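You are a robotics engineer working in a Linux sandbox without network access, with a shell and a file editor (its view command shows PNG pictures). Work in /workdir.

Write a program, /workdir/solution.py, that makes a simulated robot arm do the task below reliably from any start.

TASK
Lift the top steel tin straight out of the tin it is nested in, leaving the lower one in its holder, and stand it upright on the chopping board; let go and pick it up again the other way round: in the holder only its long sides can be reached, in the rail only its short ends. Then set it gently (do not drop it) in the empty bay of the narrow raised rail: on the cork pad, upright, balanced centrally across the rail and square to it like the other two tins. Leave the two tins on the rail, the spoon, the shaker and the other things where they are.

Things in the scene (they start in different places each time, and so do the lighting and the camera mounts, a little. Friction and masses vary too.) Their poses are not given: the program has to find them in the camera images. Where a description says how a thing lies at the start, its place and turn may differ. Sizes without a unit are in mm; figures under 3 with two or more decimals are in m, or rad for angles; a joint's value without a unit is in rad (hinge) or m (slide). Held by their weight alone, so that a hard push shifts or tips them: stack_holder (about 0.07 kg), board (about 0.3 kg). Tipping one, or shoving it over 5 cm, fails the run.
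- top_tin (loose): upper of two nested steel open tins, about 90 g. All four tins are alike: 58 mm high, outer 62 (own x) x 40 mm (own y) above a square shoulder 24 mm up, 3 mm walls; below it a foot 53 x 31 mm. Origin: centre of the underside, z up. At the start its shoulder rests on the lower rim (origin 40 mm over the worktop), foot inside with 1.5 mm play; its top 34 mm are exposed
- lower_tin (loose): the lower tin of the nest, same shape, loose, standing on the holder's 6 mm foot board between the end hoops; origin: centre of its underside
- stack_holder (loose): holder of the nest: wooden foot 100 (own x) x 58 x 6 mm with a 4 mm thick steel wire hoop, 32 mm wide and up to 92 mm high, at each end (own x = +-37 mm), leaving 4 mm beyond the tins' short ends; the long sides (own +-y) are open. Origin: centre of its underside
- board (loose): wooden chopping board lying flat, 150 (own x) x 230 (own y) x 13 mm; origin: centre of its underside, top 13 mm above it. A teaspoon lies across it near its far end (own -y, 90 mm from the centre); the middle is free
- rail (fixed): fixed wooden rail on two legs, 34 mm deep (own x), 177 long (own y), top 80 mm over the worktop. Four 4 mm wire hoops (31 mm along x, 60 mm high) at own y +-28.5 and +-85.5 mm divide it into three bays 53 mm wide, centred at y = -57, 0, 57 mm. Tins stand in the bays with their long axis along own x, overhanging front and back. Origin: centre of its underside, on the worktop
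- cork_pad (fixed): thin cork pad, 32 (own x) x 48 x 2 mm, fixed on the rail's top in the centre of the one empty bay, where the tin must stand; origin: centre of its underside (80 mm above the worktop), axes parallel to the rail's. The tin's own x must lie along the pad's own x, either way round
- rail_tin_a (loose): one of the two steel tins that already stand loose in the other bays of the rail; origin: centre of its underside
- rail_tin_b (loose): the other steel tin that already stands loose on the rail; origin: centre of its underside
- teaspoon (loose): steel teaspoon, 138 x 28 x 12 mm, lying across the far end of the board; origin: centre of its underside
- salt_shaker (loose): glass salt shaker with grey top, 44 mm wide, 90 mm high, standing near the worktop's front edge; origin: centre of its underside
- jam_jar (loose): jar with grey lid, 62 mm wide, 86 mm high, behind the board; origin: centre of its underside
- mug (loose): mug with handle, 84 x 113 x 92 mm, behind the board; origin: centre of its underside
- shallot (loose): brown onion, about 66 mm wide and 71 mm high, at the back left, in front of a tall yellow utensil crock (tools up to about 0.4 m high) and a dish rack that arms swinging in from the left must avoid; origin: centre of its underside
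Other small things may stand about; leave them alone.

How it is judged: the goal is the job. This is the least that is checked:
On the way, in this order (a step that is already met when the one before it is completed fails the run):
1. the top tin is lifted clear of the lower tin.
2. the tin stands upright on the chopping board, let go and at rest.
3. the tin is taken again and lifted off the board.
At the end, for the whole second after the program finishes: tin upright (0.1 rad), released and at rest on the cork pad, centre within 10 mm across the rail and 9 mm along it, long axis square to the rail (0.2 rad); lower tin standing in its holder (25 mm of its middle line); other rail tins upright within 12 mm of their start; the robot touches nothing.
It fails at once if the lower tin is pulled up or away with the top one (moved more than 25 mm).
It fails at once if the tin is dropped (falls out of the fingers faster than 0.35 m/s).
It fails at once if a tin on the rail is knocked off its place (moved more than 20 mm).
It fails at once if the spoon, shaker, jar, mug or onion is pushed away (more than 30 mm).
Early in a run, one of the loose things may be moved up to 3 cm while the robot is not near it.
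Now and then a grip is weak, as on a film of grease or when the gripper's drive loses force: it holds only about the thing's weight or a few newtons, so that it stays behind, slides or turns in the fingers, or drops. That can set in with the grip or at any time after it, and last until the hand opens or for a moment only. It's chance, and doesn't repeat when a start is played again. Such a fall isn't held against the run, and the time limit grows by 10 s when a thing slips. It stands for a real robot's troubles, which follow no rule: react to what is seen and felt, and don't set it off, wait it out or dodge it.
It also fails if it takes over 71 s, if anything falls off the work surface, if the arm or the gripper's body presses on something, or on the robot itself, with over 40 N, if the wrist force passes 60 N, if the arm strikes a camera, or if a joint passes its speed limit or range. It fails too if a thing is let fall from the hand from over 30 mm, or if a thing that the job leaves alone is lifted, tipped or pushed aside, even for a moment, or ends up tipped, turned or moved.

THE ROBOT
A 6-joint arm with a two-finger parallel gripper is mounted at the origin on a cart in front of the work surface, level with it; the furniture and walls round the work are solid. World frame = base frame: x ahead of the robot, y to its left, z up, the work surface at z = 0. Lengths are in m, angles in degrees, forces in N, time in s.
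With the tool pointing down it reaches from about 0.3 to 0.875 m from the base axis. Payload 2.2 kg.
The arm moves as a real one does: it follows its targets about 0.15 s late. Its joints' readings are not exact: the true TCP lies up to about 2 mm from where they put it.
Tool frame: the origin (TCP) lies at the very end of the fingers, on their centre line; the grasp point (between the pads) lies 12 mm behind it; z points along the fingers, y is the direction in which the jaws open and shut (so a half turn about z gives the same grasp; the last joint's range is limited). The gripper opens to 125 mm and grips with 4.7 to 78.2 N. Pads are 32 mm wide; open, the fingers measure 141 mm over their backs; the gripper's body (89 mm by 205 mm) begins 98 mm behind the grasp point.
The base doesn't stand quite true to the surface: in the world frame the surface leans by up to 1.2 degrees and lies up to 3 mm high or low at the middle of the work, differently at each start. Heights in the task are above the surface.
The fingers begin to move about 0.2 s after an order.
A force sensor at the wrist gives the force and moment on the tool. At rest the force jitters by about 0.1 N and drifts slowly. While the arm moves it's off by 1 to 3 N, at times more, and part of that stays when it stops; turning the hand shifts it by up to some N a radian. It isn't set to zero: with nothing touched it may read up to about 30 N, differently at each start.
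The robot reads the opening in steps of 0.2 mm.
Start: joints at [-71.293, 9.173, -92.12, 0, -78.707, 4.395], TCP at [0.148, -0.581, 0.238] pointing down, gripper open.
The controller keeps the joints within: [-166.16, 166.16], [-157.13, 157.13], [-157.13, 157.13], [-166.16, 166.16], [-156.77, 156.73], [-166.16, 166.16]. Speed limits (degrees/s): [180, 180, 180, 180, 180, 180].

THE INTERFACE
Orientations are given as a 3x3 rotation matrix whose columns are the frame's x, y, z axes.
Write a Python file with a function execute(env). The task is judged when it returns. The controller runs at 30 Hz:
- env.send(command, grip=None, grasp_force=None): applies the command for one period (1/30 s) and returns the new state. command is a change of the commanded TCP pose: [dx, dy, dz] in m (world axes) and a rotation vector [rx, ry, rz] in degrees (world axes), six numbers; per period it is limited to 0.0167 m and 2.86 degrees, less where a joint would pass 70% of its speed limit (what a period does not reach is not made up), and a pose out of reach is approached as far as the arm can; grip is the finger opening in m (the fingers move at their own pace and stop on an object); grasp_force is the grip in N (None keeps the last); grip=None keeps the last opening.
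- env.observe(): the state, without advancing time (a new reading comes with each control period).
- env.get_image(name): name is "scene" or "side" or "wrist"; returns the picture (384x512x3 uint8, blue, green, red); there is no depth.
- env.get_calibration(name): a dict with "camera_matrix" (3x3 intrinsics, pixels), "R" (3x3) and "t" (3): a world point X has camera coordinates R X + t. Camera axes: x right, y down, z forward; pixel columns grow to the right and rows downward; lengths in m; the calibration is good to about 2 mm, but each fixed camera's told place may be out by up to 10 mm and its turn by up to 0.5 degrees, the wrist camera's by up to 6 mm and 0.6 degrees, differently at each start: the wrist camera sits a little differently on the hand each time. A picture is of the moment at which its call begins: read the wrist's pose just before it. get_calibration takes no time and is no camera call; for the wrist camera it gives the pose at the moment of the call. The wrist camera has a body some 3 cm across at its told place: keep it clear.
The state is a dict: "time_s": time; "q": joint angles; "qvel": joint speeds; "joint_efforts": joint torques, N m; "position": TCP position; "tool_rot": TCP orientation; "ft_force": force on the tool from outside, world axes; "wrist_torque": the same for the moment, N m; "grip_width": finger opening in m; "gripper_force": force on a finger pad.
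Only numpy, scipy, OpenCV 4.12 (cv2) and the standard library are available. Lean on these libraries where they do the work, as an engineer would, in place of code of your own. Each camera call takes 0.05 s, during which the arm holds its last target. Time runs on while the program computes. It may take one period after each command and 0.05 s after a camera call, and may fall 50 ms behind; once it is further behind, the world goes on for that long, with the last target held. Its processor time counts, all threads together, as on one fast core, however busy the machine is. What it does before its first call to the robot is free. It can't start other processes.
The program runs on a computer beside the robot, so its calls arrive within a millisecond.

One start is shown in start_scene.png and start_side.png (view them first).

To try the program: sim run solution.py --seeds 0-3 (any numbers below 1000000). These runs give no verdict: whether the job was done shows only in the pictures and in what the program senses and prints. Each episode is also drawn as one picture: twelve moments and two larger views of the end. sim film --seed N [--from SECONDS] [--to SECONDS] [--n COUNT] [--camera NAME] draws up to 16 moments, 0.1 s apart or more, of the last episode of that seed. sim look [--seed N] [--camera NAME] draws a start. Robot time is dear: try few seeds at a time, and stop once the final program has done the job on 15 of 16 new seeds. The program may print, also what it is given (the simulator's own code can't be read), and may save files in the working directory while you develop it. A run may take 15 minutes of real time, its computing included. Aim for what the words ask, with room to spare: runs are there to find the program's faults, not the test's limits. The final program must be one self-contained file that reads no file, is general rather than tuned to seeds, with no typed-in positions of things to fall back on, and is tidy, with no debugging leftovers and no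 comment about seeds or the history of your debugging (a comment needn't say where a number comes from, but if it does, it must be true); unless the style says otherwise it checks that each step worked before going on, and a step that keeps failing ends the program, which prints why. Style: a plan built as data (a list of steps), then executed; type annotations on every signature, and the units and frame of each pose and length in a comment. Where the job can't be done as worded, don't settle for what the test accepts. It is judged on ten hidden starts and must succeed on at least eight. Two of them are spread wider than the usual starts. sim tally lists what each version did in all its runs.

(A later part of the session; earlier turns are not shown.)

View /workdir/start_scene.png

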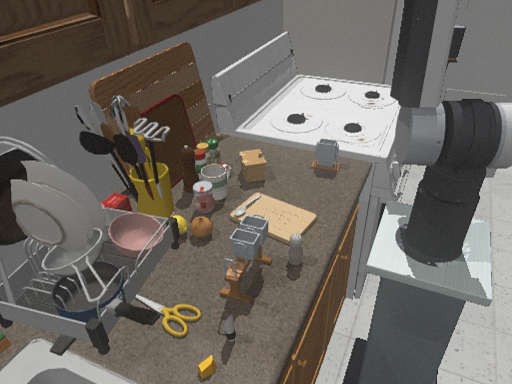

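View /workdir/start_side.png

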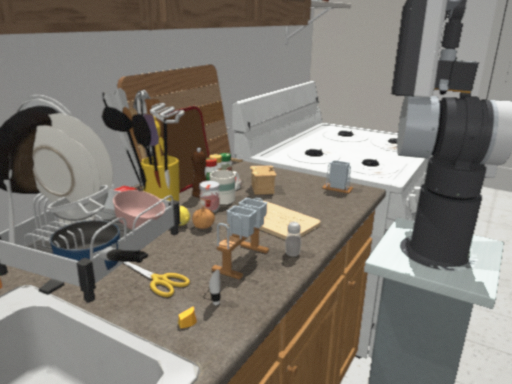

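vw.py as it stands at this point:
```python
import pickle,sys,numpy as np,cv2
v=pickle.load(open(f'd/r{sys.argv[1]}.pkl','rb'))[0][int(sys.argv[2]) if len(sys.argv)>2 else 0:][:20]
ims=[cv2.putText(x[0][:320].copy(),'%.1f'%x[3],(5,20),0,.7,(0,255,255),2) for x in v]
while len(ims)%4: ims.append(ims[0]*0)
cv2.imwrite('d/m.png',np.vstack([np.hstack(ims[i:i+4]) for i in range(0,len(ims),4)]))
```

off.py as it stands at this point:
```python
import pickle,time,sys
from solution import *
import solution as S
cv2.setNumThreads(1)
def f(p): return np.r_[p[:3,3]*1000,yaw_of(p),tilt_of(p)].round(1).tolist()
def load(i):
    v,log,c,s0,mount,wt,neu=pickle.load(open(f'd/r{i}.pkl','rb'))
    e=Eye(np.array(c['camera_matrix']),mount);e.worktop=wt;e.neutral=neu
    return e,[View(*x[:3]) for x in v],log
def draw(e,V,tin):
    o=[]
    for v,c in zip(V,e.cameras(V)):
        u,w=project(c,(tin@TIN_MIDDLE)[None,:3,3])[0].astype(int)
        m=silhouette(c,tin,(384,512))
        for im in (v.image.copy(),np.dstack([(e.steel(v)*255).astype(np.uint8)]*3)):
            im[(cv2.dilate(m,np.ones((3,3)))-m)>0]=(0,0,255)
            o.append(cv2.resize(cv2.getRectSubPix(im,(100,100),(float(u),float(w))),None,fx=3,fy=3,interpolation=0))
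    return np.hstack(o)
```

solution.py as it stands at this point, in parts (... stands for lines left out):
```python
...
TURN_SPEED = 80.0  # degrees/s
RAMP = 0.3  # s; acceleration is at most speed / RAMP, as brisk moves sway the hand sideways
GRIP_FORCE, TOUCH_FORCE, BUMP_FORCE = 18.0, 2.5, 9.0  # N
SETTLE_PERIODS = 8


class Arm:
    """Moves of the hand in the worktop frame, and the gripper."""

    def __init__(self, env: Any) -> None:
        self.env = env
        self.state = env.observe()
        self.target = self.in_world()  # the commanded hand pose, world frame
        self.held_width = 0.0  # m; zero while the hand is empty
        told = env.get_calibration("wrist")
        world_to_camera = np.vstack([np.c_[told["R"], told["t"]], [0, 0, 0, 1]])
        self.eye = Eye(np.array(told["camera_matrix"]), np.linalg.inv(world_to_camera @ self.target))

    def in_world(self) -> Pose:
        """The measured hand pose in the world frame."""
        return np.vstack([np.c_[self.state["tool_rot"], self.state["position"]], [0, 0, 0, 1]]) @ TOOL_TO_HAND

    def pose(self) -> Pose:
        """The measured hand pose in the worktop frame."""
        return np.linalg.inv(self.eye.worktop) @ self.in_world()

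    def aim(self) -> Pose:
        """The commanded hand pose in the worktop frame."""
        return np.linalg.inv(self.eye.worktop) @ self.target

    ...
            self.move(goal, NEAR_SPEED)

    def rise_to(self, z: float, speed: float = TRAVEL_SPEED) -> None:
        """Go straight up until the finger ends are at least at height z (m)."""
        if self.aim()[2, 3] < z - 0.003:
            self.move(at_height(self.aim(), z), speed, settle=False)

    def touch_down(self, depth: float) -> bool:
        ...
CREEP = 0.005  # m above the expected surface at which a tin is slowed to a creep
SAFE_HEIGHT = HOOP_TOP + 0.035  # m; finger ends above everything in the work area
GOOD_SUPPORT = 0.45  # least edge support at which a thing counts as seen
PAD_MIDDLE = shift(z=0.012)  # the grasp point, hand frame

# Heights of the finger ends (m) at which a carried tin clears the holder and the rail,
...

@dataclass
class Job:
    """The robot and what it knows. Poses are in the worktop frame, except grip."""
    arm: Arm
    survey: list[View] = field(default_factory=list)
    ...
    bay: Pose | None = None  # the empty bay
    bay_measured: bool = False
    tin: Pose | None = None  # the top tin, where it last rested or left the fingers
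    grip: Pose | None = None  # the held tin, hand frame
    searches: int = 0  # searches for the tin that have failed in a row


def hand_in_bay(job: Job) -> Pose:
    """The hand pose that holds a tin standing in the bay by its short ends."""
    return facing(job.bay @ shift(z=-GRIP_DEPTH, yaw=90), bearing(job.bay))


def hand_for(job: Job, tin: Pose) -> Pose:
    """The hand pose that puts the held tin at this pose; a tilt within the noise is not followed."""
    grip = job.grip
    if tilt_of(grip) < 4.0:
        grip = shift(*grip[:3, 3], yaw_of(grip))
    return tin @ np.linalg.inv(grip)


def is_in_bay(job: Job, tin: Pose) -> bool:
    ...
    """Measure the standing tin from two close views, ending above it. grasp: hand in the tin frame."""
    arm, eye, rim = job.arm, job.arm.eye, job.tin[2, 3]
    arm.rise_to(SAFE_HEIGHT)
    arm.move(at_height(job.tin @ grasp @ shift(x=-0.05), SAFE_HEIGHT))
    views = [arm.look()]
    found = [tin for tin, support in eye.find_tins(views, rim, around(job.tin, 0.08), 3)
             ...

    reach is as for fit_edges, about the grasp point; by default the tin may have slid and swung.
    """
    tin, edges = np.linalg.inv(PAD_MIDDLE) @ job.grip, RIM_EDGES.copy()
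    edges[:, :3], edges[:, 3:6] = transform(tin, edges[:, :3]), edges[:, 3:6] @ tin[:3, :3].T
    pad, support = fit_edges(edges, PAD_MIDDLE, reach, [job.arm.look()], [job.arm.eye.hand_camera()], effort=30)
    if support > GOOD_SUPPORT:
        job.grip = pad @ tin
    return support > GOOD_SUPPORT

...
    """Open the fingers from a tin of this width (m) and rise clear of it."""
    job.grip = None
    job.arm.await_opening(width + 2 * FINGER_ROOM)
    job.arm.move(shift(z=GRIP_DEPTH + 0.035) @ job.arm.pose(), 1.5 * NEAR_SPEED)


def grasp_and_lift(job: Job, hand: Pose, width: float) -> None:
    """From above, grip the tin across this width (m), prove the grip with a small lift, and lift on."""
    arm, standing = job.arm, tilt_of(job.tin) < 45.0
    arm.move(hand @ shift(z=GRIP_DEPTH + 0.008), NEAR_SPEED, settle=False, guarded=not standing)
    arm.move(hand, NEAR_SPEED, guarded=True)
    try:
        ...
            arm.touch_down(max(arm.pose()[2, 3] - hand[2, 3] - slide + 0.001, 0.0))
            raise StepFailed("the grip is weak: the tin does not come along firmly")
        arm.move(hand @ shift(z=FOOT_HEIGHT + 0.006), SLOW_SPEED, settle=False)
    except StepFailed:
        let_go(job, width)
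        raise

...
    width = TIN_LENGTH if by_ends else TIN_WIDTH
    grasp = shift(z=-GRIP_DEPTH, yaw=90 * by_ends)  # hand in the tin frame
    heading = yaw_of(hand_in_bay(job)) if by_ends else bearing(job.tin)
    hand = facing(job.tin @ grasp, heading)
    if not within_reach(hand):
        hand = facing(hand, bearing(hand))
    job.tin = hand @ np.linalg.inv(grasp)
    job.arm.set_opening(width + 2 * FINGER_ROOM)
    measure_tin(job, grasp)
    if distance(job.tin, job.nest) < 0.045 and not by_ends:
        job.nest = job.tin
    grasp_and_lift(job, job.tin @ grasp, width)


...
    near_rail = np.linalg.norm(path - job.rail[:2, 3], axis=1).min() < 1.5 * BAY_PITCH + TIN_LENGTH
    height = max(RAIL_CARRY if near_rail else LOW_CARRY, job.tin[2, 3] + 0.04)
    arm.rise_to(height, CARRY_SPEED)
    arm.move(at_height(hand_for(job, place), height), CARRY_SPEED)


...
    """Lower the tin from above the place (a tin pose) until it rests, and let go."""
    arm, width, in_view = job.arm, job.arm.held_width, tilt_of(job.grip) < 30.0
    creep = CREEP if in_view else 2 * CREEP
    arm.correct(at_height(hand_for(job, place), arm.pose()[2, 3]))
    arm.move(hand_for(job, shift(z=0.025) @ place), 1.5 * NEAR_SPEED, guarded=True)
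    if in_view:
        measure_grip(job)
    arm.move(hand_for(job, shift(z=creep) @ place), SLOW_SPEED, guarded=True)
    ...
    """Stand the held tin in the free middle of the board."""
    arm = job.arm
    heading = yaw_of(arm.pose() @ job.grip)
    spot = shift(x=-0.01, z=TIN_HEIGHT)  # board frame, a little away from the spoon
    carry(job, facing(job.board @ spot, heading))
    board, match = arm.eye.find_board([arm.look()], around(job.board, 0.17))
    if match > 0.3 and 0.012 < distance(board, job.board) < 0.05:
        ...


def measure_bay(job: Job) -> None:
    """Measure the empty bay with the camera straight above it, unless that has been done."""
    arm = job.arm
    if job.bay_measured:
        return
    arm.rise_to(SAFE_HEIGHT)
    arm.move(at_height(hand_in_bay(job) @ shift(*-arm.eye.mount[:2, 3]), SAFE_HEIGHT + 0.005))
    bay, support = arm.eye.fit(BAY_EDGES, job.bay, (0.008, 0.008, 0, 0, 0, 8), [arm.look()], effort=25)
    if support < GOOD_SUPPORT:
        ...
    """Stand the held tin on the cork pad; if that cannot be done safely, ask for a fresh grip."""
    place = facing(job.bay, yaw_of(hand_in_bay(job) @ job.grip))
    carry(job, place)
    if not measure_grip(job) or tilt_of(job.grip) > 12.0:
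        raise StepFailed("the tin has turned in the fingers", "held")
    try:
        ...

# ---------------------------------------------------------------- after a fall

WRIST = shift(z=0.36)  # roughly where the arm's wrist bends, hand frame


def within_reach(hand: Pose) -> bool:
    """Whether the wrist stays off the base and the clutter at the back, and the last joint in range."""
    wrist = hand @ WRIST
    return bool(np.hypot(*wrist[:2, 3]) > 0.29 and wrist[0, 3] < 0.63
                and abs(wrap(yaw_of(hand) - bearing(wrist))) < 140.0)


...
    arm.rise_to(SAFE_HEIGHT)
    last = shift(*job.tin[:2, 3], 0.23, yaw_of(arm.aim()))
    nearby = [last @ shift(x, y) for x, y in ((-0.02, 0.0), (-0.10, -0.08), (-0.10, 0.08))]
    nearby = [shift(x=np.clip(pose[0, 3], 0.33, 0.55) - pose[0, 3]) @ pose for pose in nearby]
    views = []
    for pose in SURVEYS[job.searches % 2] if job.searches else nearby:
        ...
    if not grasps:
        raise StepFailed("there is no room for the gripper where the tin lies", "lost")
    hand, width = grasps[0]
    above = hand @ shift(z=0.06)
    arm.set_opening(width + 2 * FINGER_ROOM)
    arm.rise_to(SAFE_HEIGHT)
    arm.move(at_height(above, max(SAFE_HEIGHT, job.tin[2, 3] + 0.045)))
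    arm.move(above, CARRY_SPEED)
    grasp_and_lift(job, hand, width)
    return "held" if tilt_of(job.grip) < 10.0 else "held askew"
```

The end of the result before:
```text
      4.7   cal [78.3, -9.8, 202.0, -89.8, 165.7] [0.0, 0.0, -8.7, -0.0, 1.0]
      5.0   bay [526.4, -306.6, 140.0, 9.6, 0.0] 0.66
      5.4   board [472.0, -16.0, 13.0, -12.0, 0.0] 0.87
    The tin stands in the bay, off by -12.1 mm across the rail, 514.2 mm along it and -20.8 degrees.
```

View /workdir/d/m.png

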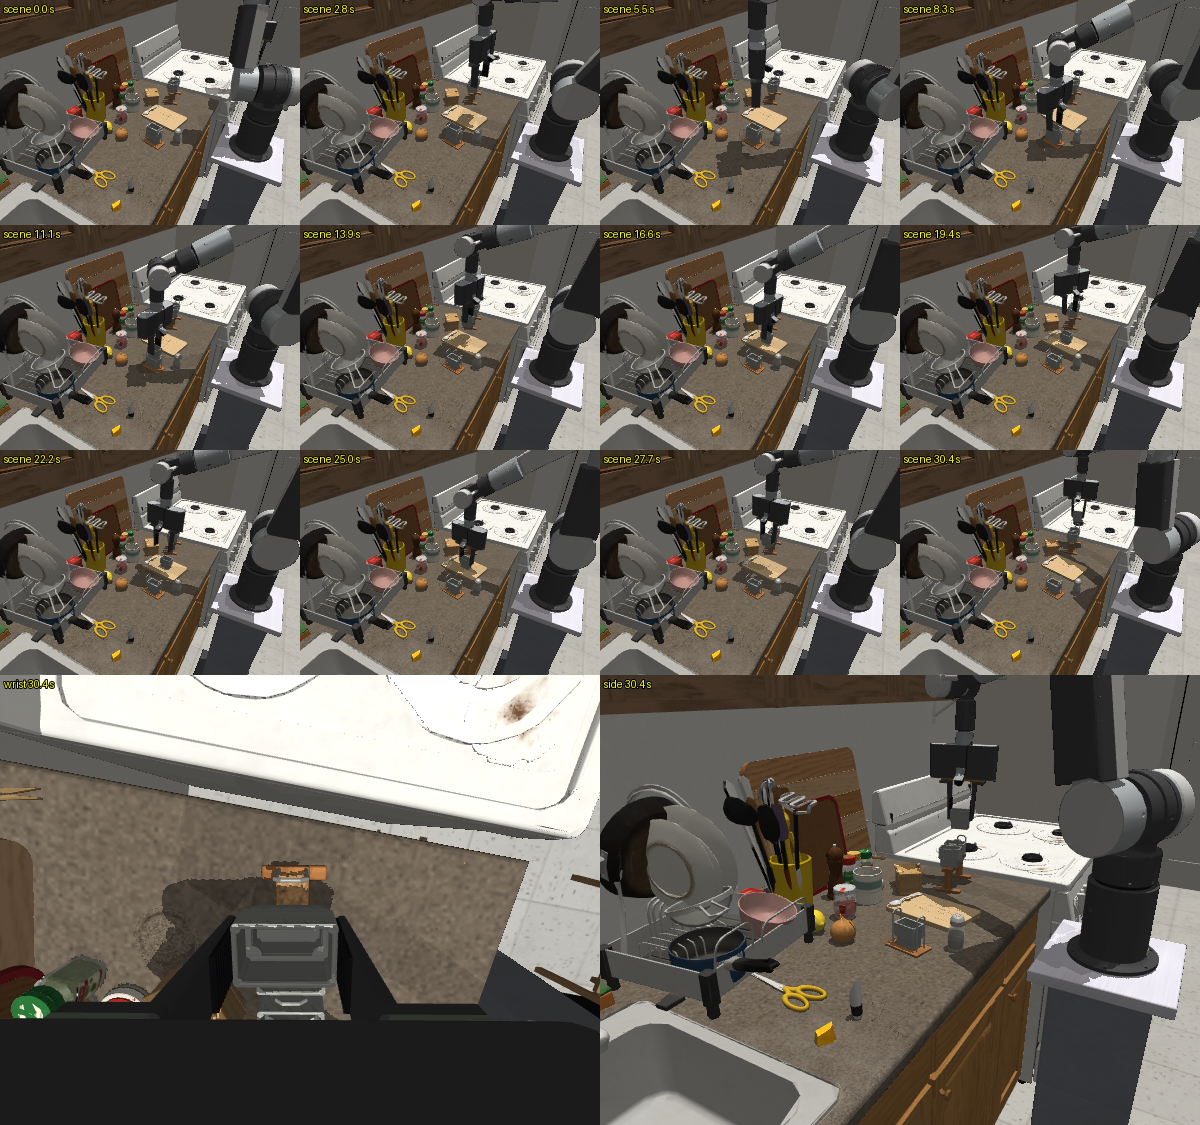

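```bash
cd /workdir; cat solution.py dev.py > trial.py; cat >> trial.py <<'E'
PLAN[:]=PLAN[:1]
def _x(job):
    survey(job); e=_G['env']; a=job.arm
    a.move(shift(.38,-.3,.35,-30))
    _pk.dump([(e.get_calibration(n),e.get_image(n),a.state) for n in('scene','side')],open('d/cab.pkl','wb'))
    for x,y,z in((.36,-.35,.42),(.36,-.35,.56),(.36,-.5,.56),(.36,-.25,.66)):
        a.move(shift(x,y,z)@turn(y=-62)@shift(yaw=-90),.25); a.look(); print(a.state['q'].round())
PLAN[0]=Step('s',_x)
E
sim run trial.py --seeds 214 | tail -9; python3 vw.py 27 3;  cat > kin.py <<'E'
import pickle,numpy as np
from scipy.spatial.transform import Rotation as R
from scipy.optimize import least_squares
L=sum([pickle.load(open(f'd/r{i}.pkl','rb'))[1][::10] for i in (14,15,16,20)],[])
q=np.radians([s['q'] for s in L]);P=np.array([s['position'] for s in L]);Z=np.array([s['tool_rot'][:,2] for s in L])
for s2 in(1,-1):
 for s3 in(1,-1):
  for s4 in (1,-1):
    R1=R.from_euler('z',q[:,0]);R2=R1*R.from_euler('y',s2*q[:,1]);R3=R2*R.from_euler('y',s3*q[:,2]);R4=R3*R.from_euler('z',s4*q[:,3])
    A=np.concatenate([np.tile(np.eye(3)[:,2:],(len(q),1,1)),R1.as_matrix()[:,:,:2],R2.as_matrix()[:,:,[0,2]],R3.as_matrix()[:,:,[0,2]],R4.as_matrix()[:,:,:2],Z[:,:,None]],2).reshape(-1,10)
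    x,*_=np.linalg.lstsq(A,P.ravel(),rcond=None);e=np.std(A@x-P.ravel())
    if e<.003:print(s2,s3,s4,x.round(3),e)
E
python3 kin.py
```

View /workdir/d/m.png

```text
      5.5   board [472.0, -16.0, 13.0, -12.0, 0.0] 0.87
    [ -87.  -26. -122.   63.  -85.   -3.]
    [ -87.  -28. -109.   63.  -92.   10.]
    [-88.  -5. -91.  63. -91.   6.]
    [ -87.  -39. -104.   64.  -99.   24.]
    The tin stands in the bay, off by -12.1 mm across the rail, 514.2 mm along it and -20.8 degrees.
    saved 27
seed 214 drawn, picture: /workdir/pics/film_60_214.png
1 run
1 -1 1 [ 0.34  -0.     0.016  0.     0.404  0.     0.544 -0.    -0.062  0.393] 3.612687251995059e-16
```

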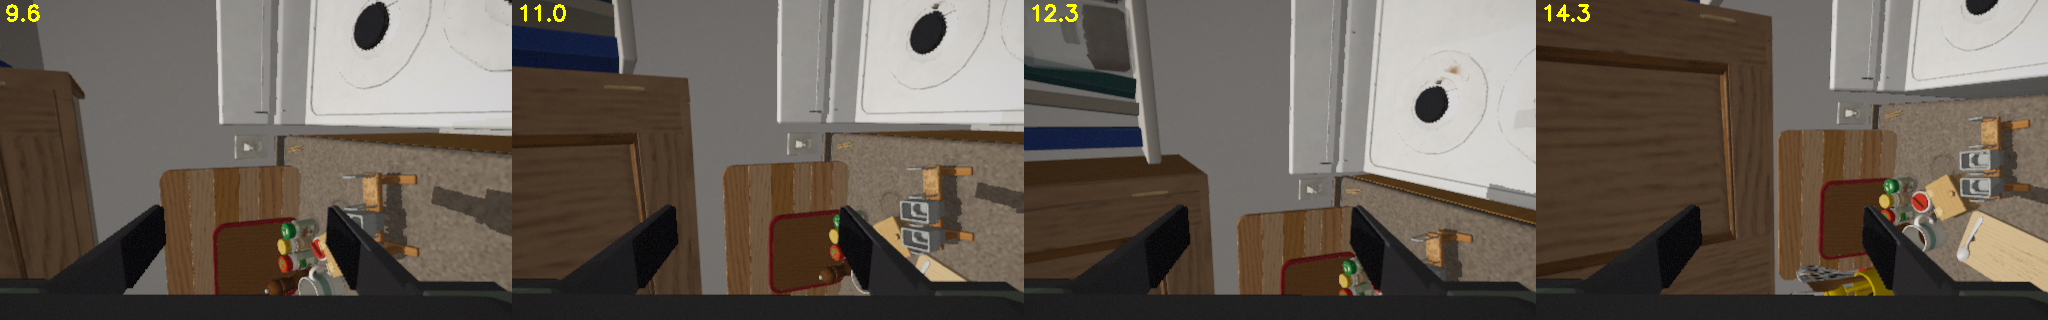

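```bash
cd /workdir; cat > t5.py <<'E'
from off import *
e,V,log=load(27);C=e.cameras(V[3:7])
def tri(px):
    r=least_squares(lambda X:np.concatenate([project(c,X[None])[0]-p for c,p in zip(C,px) if p]),[.6,-.4,.5]);return r.x.round(3),r.fun.round(1)
print('corner',tri([(69,72),(176,78),(184,175),(236,15)]))
print('hinge',tri([None,(131,88),(143,192),(199,19)]))
print('panel',tri([None,(125,134),None,(195,62)]))
sh=pickle.load(open('d/cab.pkl','rb'))
o=[]
for c,im,s in sh:
    P=np.array(c['camera_matrix'])@np.c_[c['R'],c['t']]
    print(s['q'])
cv2.imwrite('d/m.png',cv2.resize(np.hstack([V[3].image[:300,:300],V[4].image[:300,:300],V[5].image[:300,:300]]),None,fx=2,fy=2))
def housing(x,y):
    r=np.hypot(x,y);q=np.arctan2(y,x)+np.arcsin(.046/r);return [round(x-d*np.sin(q),3) for d in (.062,.11)]
for n,p in dict(hit=(.527,-.306),s32=(.524,-.264),s19=(.516,-.22),s37=(.529,.256),s35=(.524,-.271),s16=(.491,.4)).items():print(n,housing(*p))
E
python3 t5.py; sim film --seed 37 --from 43 --to 46.5 --n 4 --camera side
```

View /workdir/d/m.png

```text
corner (array([ 0.64 , -0.488,  0.541]), array([-0.7, -0.4,  0.4, -0.3,  0.3, -0.4,  0.2,  1.2]))
hinge (array([ 0.623, -0.469,  0.608]), array([-0.2, -0.5,  0.5,  0.3, -0.2,  0.3]))
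panel (array([ 0.603, -0.408,  0.622]), array([ 0.2,  0.2, -0.2, -0.2]))
[-34.07388755  -9.2782623  -99.38878123   0.92376587 -89.71361503
  -4.294906  ]
[-34.07388755  -9.2782623  -99.38878123   0.92376587 -89.71361503
  -4.294906  ]
hit [np.float64(0.554), np.float64(0.575)]
s32 [np.float64(0.547), np.float64(0.566)]
s19 [np.float64(0.536), np.float64(0.551)]
s37 [np.float64(0.498), np.float64(0.473)]
s35 [np.float64(0.548), np.float64(0.567)]
s16 [np.float64(0.448), np.float64(0.416)]
picture: /workdir/pics/part_2_37.png
```

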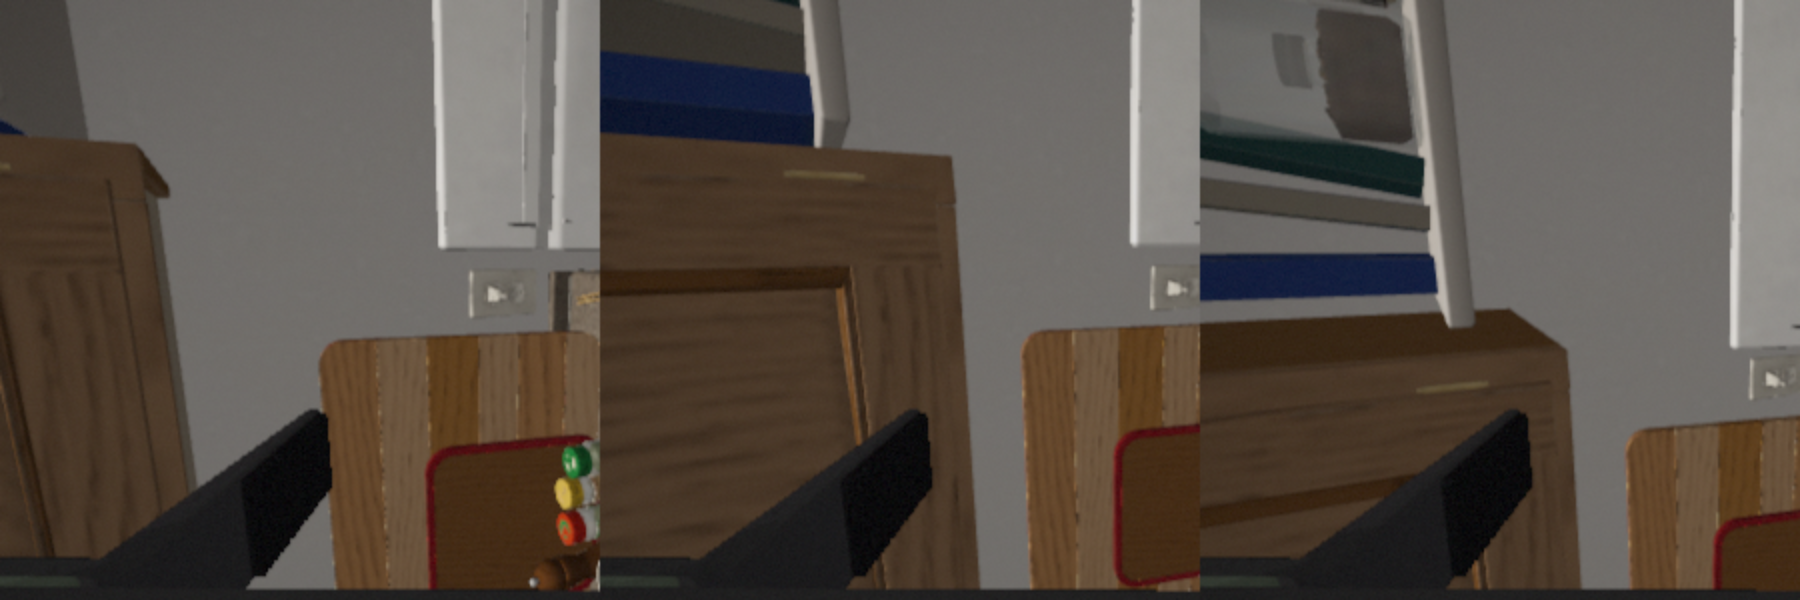

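```bash
cd /workdir; cp solution.py v2.py; python3 - <<'E'
s=open('solution.py').read()
def r(a,b):
    global s
    assert s.count(a)==1,(s.count(a),a)
    s=s.replace(a,b)
r('''SETTLE_PERIODS = 8

''','''SETTLE_PERIODS = 8

# The wall cabinets hang over the back of the worktop, level with the arm's wrist.
CABINET_FRONT, CABINET_UNDERSIDE = 0.615, 0.535  # m: x and z in the worktop frame
WRIST = shift(z=0.393)  # where the arm's wrist bends, hand frame
WRIST_RADIUS, WRIST_SPAN = 0.055, (-0.05, 0.0, 0.06, 0.11)  # m; the span is along its axis, leftward


def clears_cabinets(hand: Pose) -> bool:
    """Whether the wrist's housing stays off the wall cabinets with the hand at this pose."""
    wrist = (hand @ WRIST)[:3, 3]
    axis = np.cross(hand[:3, 2], (wrist[0], wrist[1], 0.0))
    x, _, z = (wrist + np.outer(WRIST_SPAN, axis / np.linalg.norm(axis))).T
    gaps = np.hypot(np.maximum(CABINET_FRONT - x, 0.0), np.maximum(CABINET_UNDERSIDE - z, 0.0))
    return bool(gaps.min() > WRIST_RADIUS)


def drawn_back(hand: Pose) -> Pose:
    """The hand pose moved level towards the robot, along or across the jaws, until it clears the cabinets."""
    back = shift(*shift(yaw=wrap(yaw_of(hand), 90.0))[:2, 0] * -0.005)
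    while not clears_cabinets(hand):
        hand = back @ hand
    return hand

''')
r('''        """Go straight up until the finger ends are at least at height z (m)."""
        if self.aim()[2, 3] < z - 0.003:
            self.move(at_height(self.aim(), z), speed, settle=False)''','''        """Go up until the finger ends are at least at height z (m); straight, unless the cabinets forbid it."""
        if self.aim()[2, 3] < z - 0.003:
            self.move(drawn_back(at_height(self.aim(), z)), speed, settle=False)''')
r('''WRIST = shift(z=0.36)  # roughly where the arm's wrist bends, hand frame


''','')
r('''stays off the base and the clutter at the back, and the last joint in range."""
    wrist = hand @ WRIST
    return bool(np.hypot(*wrist[:2, 3]) > 0.29 and wrist[0, 3] < 0.63
''','''stays off the base and all that is at the back, and the last joint in range."""
    wrist = hand @ WRIST
    return bool(np.hypot(*wrist[:2, 3]) > 0.28 and wrist[0, 3] < 0.63 and clears_cabinets(shift(z=CLEAR_RISE) @ hand)
''')
r("PAD_MIDDLE = shift","CLEAR_RISE = 0.035  # m from the grip up to where the open fingers are just above the rim\nLEANS = (0, 8, 15, 22)  # degrees by which the hand may lean to keep the wrist off the cabinets\nPAD_MIDDLE = shift")
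r("    grip: Pose | None = None  # the held tin, hand frame\n","    grip: Pose | None = None  # the held tin as last seen, hand frame\n    planned_grip: Pose | None = None  # the held tin as it was meant to sit, hand frame\n")
r("except grip.","except the grips.")
r('''"""The hand pose that holds a tin standing in the bay by its short ends."""''','''"""The upright hand pose that holds a tin in the bay by its short ends, camera away from the board."""''')
r('''    grip = job.grip
    if tilt_of(grip) < 4.0:
        grip = shift(*grip[:3, 3], yaw_of(grip))
    return tin @ np.linalg.inv(grip)
''','''    grip = job.grip.copy()
    if angle_between(grip, job.planned_grip) < 4.0:
        grip[:3, :3] = job.planned_grip[:3, :3]
    return tin @ np.linalg.inv(grip)


def least_lean(hand: Pose, rise: float) -> Pose:
    """The smallest lean (hand frame, away from the camera) with which the hand can rise (m) from its pose."""
    leans = [PAD_MIDDLE @ turn(y=-angle) @ np.linalg.inv(PAD_MIDDLE) for angle in LEANS]
    return next((lean for lean in leans if clears_cabinets(shift(z=rise) @ hand @ lean)), leans[-1])
''')
r("arm.move(at_height(job.tin @ grasp @ shift(x=-0.05), SAFE_HEIGHT))","arm.move(drawn_back(at_height(job.tin @ grasp @ shift(x=-0.05), SAFE_HEIGHT)))")
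r('''    tin, edges = np.linalg.inv(PAD_MIDDLE) @ job.grip, RIM_EDGES.copy()
''','''    pivot = PAD_MIDDLE @ turn(y=np.degrees(np.arctan2(job.grip[0, 2], job.grip[2, 2])))  # z along the tin's z
    tin, edges = np.linalg.inv(pivot) @ job.grip, RIM_EDGES.copy()
''')
r("pad, support = fit_edges(edges, PAD_MIDDLE, reach,","pivot, support = fit_edges(edges, pivot, reach,")
r("job.grip = pad @ tin","job.grip = pivot @ tin")
r('''    job.arm.move(shift(z=GRIP_DEPTH + 0.035) @ job.arm.pose(), 1.5 * NEAR_SPEED)
''','''    low, high = (shift(z=rise) @ job.arm.pose() for rise in (CLEAR_RISE, GRIP_DEPTH + 0.035))
    job.arm.move(high if clears_cabinets(high) else low, 1.5 * NEAR_SPEED)
''')
a=s.index("    arm.move(hand @ shift(z=GRIP_DEPTH + 0.008), NEAR");b=s.index("    except StepFailed:\n        let_go")
s=s[:a]+'''    up = job.tin[:3, 2] if standing else np.array([0.0, 0.0, 1.0])

    def raised(rise: float) -> Pose:
        return shift(*rise * up) @ hand

    arm.move(raised(CLEAR_RISE), NEAR_SPEED, settle=False, guarded=not standing)
    arm.move(hand, NEAR_SPEED, guarded=True)
    try:
        arm.close_on(width)
        job.grip = job.planned_grip = np.linalg.inv(hand) @ job.tin
        if standing:
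            measure_grip(job, (0.004, 0.003, 0, 0, 3, 0))
            measure_grip(job, (0, 0, 0.003, 0, 3, 0))
        seated = job.grip
        arm.move(raised(TEST_LIFT), SLOW_SPEED)
        unseen = standing and not measure_grip(job)
        slide = seated[2, 3] - job.grip[2, 3]
        if unseen or arm.grip_is_weak() or slide > SLIP_LIMIT:
            if standing and not unseen:
                arm.move(raised(min(slide + 0.003, TEST_LIFT)), SLOW_SPEED)
            arm.touch_down(max(arm.pose()[2, 3] - hand[2, 3] - slide + 0.001, 0.0))
            raise StepFailed("the grip is weak: the tin does not come along firmly")
        arm.move(raised(FOOT_HEIGHT + 0.006), SLOW_SPEED, settle=False)
'''+s[b:]
r('''    job.tin = hand @ np.linalg.inv(grasp)
    job.arm.set_opening''','''    job.tin = hand @ np.linalg.inv(grasp)
    if by_ends:
        grasp = grasp @ least_lean(hand_in_bay(job), CLEAR_RISE)
    else:  # with room for the holder to have been moved since the survey
        grasp = grasp @ least_lean(shift(x=0.02) @ hand, LOW_CARRY - hand[2, 3])
    job.arm.set_opening''')
r('''    hand = facing(job.tin @ grasp, heading)
    if not within_reach(hand):
''','''    hand = facing(job.tin @ grasp, heading)
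    if abs(wrap(yaw_of(hand) - bearing(hand))) > MAX_TWIST:
''')
r("bearing(wrist))) < 140.0)","bearing(wrist))) < MAX_TWIST)")
r("LEANS = (","MAX_TWIST = 140.0  # degrees between the hand's yaw and its bearing\nLEANS = (")
r("    arm.move(at_height(hand_for(job, place), height), CARRY_SPEED)","    arm.move(drawn_back(at_height(hand_for(job, place), height)), CARRY_SPEED)")
r('''    arm.correct(at_height(hand_for(job, place), arm.pose()[2, 3]))
    arm.move(hand_for(job, shift(z=0.025) @ place), 1.5 * NEAR_SPEED, guarded=True)
''','''    near = hand_for(job, shift(z=0.025) @ place)
    above = drawn_back(at_height(near, arm.pose()[2, 3]))
    arm.correct(above)
    arm.move(at_height(above, near[2, 3]), 1.5 * NEAR_SPEED, guarded=True)
    if distance(above, near) > 0.001:  # in under the cabinets
        arm.move(near, SLOW_SPEED, guarded=True)
''')
r('''    spot = shift(x=-0.01, z=TIN_HEIGHT)  # board frame, a little away from the spoon
''','''    spot = shift(-0.01, -0.01 * np.sign(job.rail[1, 3]), TIN_HEIGHT)  # board frame, away from spoon and rail
''')
r("    arm.move(at_height(hand_in_bay(job) @ shift(*-arm.eye.mount[:2, 3]), SAFE_HEIGHT + 0.005))","    arm.move(drawn_back(at_height(hand_in_bay(job) @ shift(*-arm.eye.mount[:2, 3]), SAFE_HEIGHT + 0.005)))")
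r("with the camera straight above it, unless","with the camera above it, unless")
r("tilt_of(job.grip) > 12.0","angle_between(job.grip, job.planned_grip) > 12.0")
r("nearby = [shift(x=np.clip(pose[0, 3], 0.33, 0.55) - pose[0, 3]) @ pose for pose in nearby]","nearby = [drawn_back(shift(x=np.clip(pose[0, 3], 0.33, 0.55) - pose[0, 3]) @ pose) for pose in nearby]")
r('''    above = hand @ shift(z=0.06)
''','''    above = shift(z=0.06) @ hand
''')
r('''    arm.move(at_height(above, max(SAFE_HEIGHT, job.tin[2, 3] + 0.045)))
    arm.move(above, CARRY_SPEED)''','''    arm.move(drawn_back(at_height(above, max(SAFE_HEIGHT, job.tin[2, 3] + 0.045))))
    arm.move(drawn_back(above), CARRY_SPEED)''')
open('solution.py','w').write(s)
E
awk 'length>120' solution.py; python3 - <<'E'
from solution import *
for x,y in((.527,-.306),(.524,-.264),(.55,-.3),(.57,-.3),(.59,-.3),(.53,.26),(.56,.26),(.56,.4),(.45,-.3)):
    h=facing(shift(x,y,.117,90),bearing(shift(x,y)));l=least_lean(h,CLEAR_RISE);c=at_height(h@l,.202)
    n=shift(x,y,.075);ln=least_lean(shift(x=.02)@n,.081)
    print(x,y,'bay lean',round(tilt_of(l)),clears_cabinets(shift(z=.035)@h@l),'back',round(distance(c,drawn_back(c)),3),'nest lean',round(tilt_of(ln)))
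E
cat solution.py dev.py > trial.py; (cat trial.py; echo "CABINET_FRONT=0.575") > tight.py; sim run trial.py --seeds 214,27 | grep -v " tins " | cut -c1-170 & sim run tight.py --seeds 32 | grep -v " tins " | cut -c1-170 > a.txt; wait; cat a.txt
```

```text
0.527 -0.306 bay lean 15 True back 0.01 nest lean 8
0.524 -0.264 bay lean 15 True back 0.0 nest lean 8
0.55 -0.3 bay lean 22 True back 0.02 nest lean 15
0.57 -0.3 bay lean 22 False back 0.04 nest lean 15
0.59 -0.3 bay lean 22 False back 0.06 nest lean 22
0.53 0.26 bay lean 0 True back 0.0 nest lean 8
0.56 0.26 bay lean 22 True back 0.01 nest lean 8
0.56 0.4 bay lean 22 False back 0.025 nest lean 8
0.45 -0.3 bay lean 0 True back 0.0 nest lean 0
seed 214: ran (36.38 s, 1.04 s of it while the program computed)
  peaks (forces smoothed over 0.04 s; joint_speed as a share of its limit): {'wrist_N': 5.98, 'joint_speed': 0.52}
  printed:
      4.7   cal [78.3, -9.8, 202.0, -89.8, 165.7] [0.0, 0.0, -8.7, -0.0, 1.0]
      5.0   bay [526.4, -306.6, 140.0, 9.6, 0.0] 0.66
      5.5   board [472.0, -16.0, 13.0, -12.0, 0.0] 0.87
      6.6    fit 84 [429.5, 198.9, 99.9, -11.5, 0.0] 0.76
      7.5    fit 84 [429.6, 199.0, 99.3, -11.7, 0.0] 0.76
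      7.5    fit 84 [429.7, 198.9, 99.3, -12.0, 0.0] 0.74
      9.5   closed 0.04 18.0 [430.3, 199.0, 76.2, -11.9, 0.0]
      9.5    fit 84 [-0.3, -0.0, 12.0, 0.0, 1.2] 0.78
      9.6    fit 84 [0.0, 0.0, 11.9, 0.0, 1.4] 0.78
     10.6    fit 84 [-0.0, 0.0, 12.8, 0.0, 0.6] 0.8
     11.4   lifted [429.7, 198.9, 76.3, -12.0, 0.0] 0.04 [  30.   -3. -120.    0.  -62.   42.]
     13.8   board [472.0, -16.0, 13.0, -12.0, 0.0] 0.59
     13.9    fit 84 [0.0, 0.0, 12.0, 0.0, 0.6] 0.78
     15.1    fit 84 [0.0, 0.0, 11.7, 0.0, 0.8] 0.79
     17.0   touch True [464.7, -4.1, 48.7, -12.0, 0.0]
     20.6    fit 80 [528.8, -305.0, 140.0, 10.4, 0.0] 0.71
     22.0    fit 84 [464.6, -3.1, 73.5, -11.7, 0.0] 0.78
     22.9    fit 84 [464.5, -3.8, 69.4, 168.2, 0.0] 0.78
     22.9    fit 84 [464.4, -4.1, 69.4, 168.3, 0.0] 0.83
     25.0   closed 0.0619 18.0 [463.0, -7.8, 45.9, -101.7, 15.0]
     25.0    fit 84 [-1.0, 0.2, 12.3, 0.0, 14.8] 0.87
     25.1    fit 84 [-0.0, 0.0, 12.0, 0.0, 14.8] 0.87
     26.1    fit 84 [0.0, 0.0, 12.0, 0.0, 14.8] 0.86
     26.9   lifted [463.7, -7.1, 46.8, -101.7, 15.0] 0.062 [  16.    3. -120.  -14.  -63.  125.]
     30.4    fit 84 [0.5, 0.0, 13.8, 0.0, 19.0] 0.8
     31.5    fit 84 [0.2, 0.0, 12.5, 0.0, 18.1] 0.84
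     33.6   touch True [529.3, -308.2, 114.7, -79.5, 15.0]
     35.1    fit 84 [528.7, -304.6, 140.0, -169.3, 0.0] 0.85
    The tin stands in the bay, off by -0.0 mm across the rail, 0.4 mm along it and 0.3 degrees.
    saved 28
seed 27: ran (42.23 s, 2.12 s of it while the program computed)
  peaks (forces smoothed over 0.04 s; joint_speed as a share of its limit): {'wrist_N': 4.13, 'joint_speed': 0.4}
  printed:
      4.7   cal [81.1, -8.0, 202.2, -90.1, 165.1] [0.0, 0.0, -8.2, -0.0, 1.0]
      5.0   bay [408.0, 275.0, 140.0, -8.6, 0.0] 0.75
      8.8    fit 64 [0.1, -0.1, -0.1, -0.0, 0.0] 0.92
      9.4   cal [81.2, -7.6, 202.8, -90.1, 165.2] [0.0, 0.0, -8.5, -0.0, 1.0]
      9.6    fit 84 [399.8, 218.7, 138.2, -8.4, 0.0] 0.78
      9.6    fit 84 [417.2, 331.5, 138.7, -8.9, 0.0] 0.73
      9.6    fit 84 [612.8, -275.4, 144.0, -8.0, 0.0] 0.73
      9.7    fit 84 [277.0, 490.0, 136.2, -5.6, 0.0] 0.22
      9.7    fit 80 [409.4, 275.7, 140.0, -7.5, 0.0] 0.49
      9.7    fit 80 [408.8, 274.9, 140.0, -9.2, 0.0] 0.76
      9.7    fit 80 [409.0, 274.9, 140.0, -9.4, 0.0] 0.71
      9.7    fit 80 [408.9, 275.9, 140.0, -10.7, 0.0] 0.47
      9.7   bay [408.5, 275.1, 140.0, -8.7, 0.0] 0.76
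      9.9    fit 84 [632.1, -269.3, 97.2, -8.5, 0.0] 0.8
      9.9    fit 84 [398.6, 220.4, 99.6, -8.2, 0.0] 0.51
     10.0    fit 84 [261.7, -42.5, 94.1, -87.8, 0.0] 0.32
     10.0    fit 84 [415.8, 334.9, 99.5, -8.1, 0.0] 0.45
     10.2   board [484.0, 48.0, 13.0, -12.0, 0.0] 0.86
     11.5    fit 84 [633.0, -269.0, 99.6, -7.9, 0.0] 0.83
     12.3    fit 84 [633.7, -268.9, 96.8, -7.6, 0.0] 0.83
     12.3    fit 84 [633.9, -268.9, 96.8, -7.7, 0.0] 0.86
     14.4   closed 0.04 18.0 [638.9, -269.7, 74.8, -7.7, 22.0]
     14.4    fit 84 [-0.7, 0.1, 12.3, 0.0, 23.5] 0.9
     14.5    fit 84 [-0.1, 0.0, 11.9, 0.0, 23.4] 0.9
     15.5    fit 84 [-0.1, 0.0, 11.8, 0.0, 23.9] 0.88
     16.3   lifted [638.3, -269.5, 74.7, -7.7, 22.0] 0.04 [ -23.   11. -108.   10.  -40.  -22.]
     19.7   board [488.0, 50.0, 13.0, -12.0, 0.0] 0.36
     19.7    fit 84 [0.1, 0.0, 12.2, 0.0, 23.3] 0.87
     21.0    fit 84 [0.0, 0.0, 12.0, 0.0, 23.2] 0.87
     23.1   touch True [477.5, 38.8, 48.4, -12.0, 22.0]
     27.2    fit 80 [408.6, 274.2, 140.0, -8.1, 0.0] 0.85
     28.4    fit 84 [471.1, 39.0, 71.5, -12.7, 0.0] 0.74
     29.4    fit 84 [471.0, 38.9, 71.2, -12.6, 0.0] 0.74
     29.4    fit 84 [471.0, 38.9, 71.2, -12.6, 0.0] 0.74
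     31.4   closed 0.0619 18.0 [470.9, 38.7, 47.6, 77.4, 0.1]
     31.4    fit 84 [0.4, 0.4, 12.0, 0.0, 1.1] 0.75
     31.5    fit 84 [-0.0, 0.0, 11.9, 0.0, 1.0] 0.75
     32.5    fit 84 [-0.0, 0.0, 12.0, 0.0, 0.9] 0.75
     33.4   lifted [471.0, 38.9, 48.2, 77.4, 0.0] 0.062 [  10.   -1. -121.    1.  -59.  -68.]
     36.4    fit 84 [0.0, 0.0, 12.1, 0.0, 1.2] 0.73
     37.5    fit 84 [-0.0, 0.0, 12.0, 0.0, 1.1] 0.74
     39.5   touch True [408.7, 273.6, 117.2, 81.9, 0.0]
     40.9    fit 84 [408.2, 273.8, 140.0, -8.7, 0.0] 0.75
    The tin stands in the bay, off by -0.4 mm across the rail, -0.5 mm along it and -0.6 degrees.
    saved 29
seed 27 drawn, picture: /workdir/pics/film_63_27.png
seed 214 drawn, picture: /workdir/pics/film_63_214.png
2 run
seed 32: ran (37.57 s, 1.1 s of it while the program computed)
  peaks (forces smoothed over 0.04 s; joint_speed as a share of its limit): {'wrist_N': 5.32, 'joint_speed': 0.51}
  printed:
      4.8   cal [80.4, -9.9, 197.7, -89.4, 165.4] [0.0, 0.0, -6.4, 0.0, 0.5]
      5.1   bay [522.0, -265.1, 140.0, 6.8, 0.0] 0.82
      5.5   board [424.0, 6.0, 13.0, 0.0, 0.0] 0.87
      6.8    fit 84 [419.8, 148.0, 100.3, -9.7, 0.0] 0.81
      7.6    fit 84 [419.5, 148.2, 98.3, -9.7, 0.0] 0.8
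      7.6    fit 84 [419.6, 148.1, 98.3, -9.8, 0.0] 0.79
      9.7   closed 0.04 18.0 [420.0, 148.6, 75.1, -9.8, 0.1]
      9.7    fit 84 [-0.4, 0.2, 12.0, 0.0, 1.5] 0.83
      9.8    fit 84 [-0.0, 0.0, 12.0, 0.0, 1.5] 0.83
     10.7    fit 84 [-0.0, 0.0, 12.5, 0.0, 1.1] 0.85
     11.6   lifted [419.6, 148.1, 75.3, -9.8, 0.0] 0.04 [  26.   -7. -124.   -0.  -63.   36.]
     13.6   board [426.0, 6.0, 13.0, 0.0, 0.0] 0.59
     13.7    fit 84 [-0.0, 0.0, 12.2, 0.0, 0.8] 0.84
     14.9    fit 84 [0.0, 0.0, 11.7, 0.0, 1.0] 0.84
     16.9   touch True [414.5, 15.7, 48.0, 0.0, 0.0]
     20.7    fit 80 [523.1, -264.4, 140.0, 7.4, 0.0] 0.84
     22.1    fit 84 [415.0, 15.2, 70.6, 0.5, 0.0] 0.74
     23.0    fit 84 [415.2, 15.2, 69.7, -179.6, 0.0] 0.77
     23.0    fit 84 [415.2, 15.1, 69.7, -179.7, 0.0] 0.82
     25.1   closed 0.0621 18.0 [414.6, 9.9, 46.7, -89.6, 22.0]
     25.1    fit 84 [-0.9, 0.3, 12.4, 0.0, 23.9] 0.88
     25.2    fit 84 [0.4, 0.0, 13.0, 0.0, 23.5] 0.88
     26.2    fit 84 [0.1, 0.0, 12.1, 0.0, 23.0] 0.88
     27.0   lifted [415.2, 10.6, 47.6, -89.7, 22.0] 0.062 [  27.   -2. -128.  -22.  -65.  128.]
     30.4    fit 84 [-0.3, 0.0, 11.3, 0.0, 24.0] 0.92
     32.4    fit 84 [0.0, 0.0, 12.0, 0.0, 24.0] 0.92
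     34.8   touch True [524.0, -269.9, 115.9, -82.5, 22.1]
     36.3    fit 84 [523.4, -264.7, 140.0, -172.7, 0.0] 0.88
    The tin stands in the bay, off by 0.3 mm across the rail, -0.3 mm along it and -0.1 degrees.
    saved 30
seed 32 drawn, picture: /workdir/pics/film_61_32.png
1 run
```

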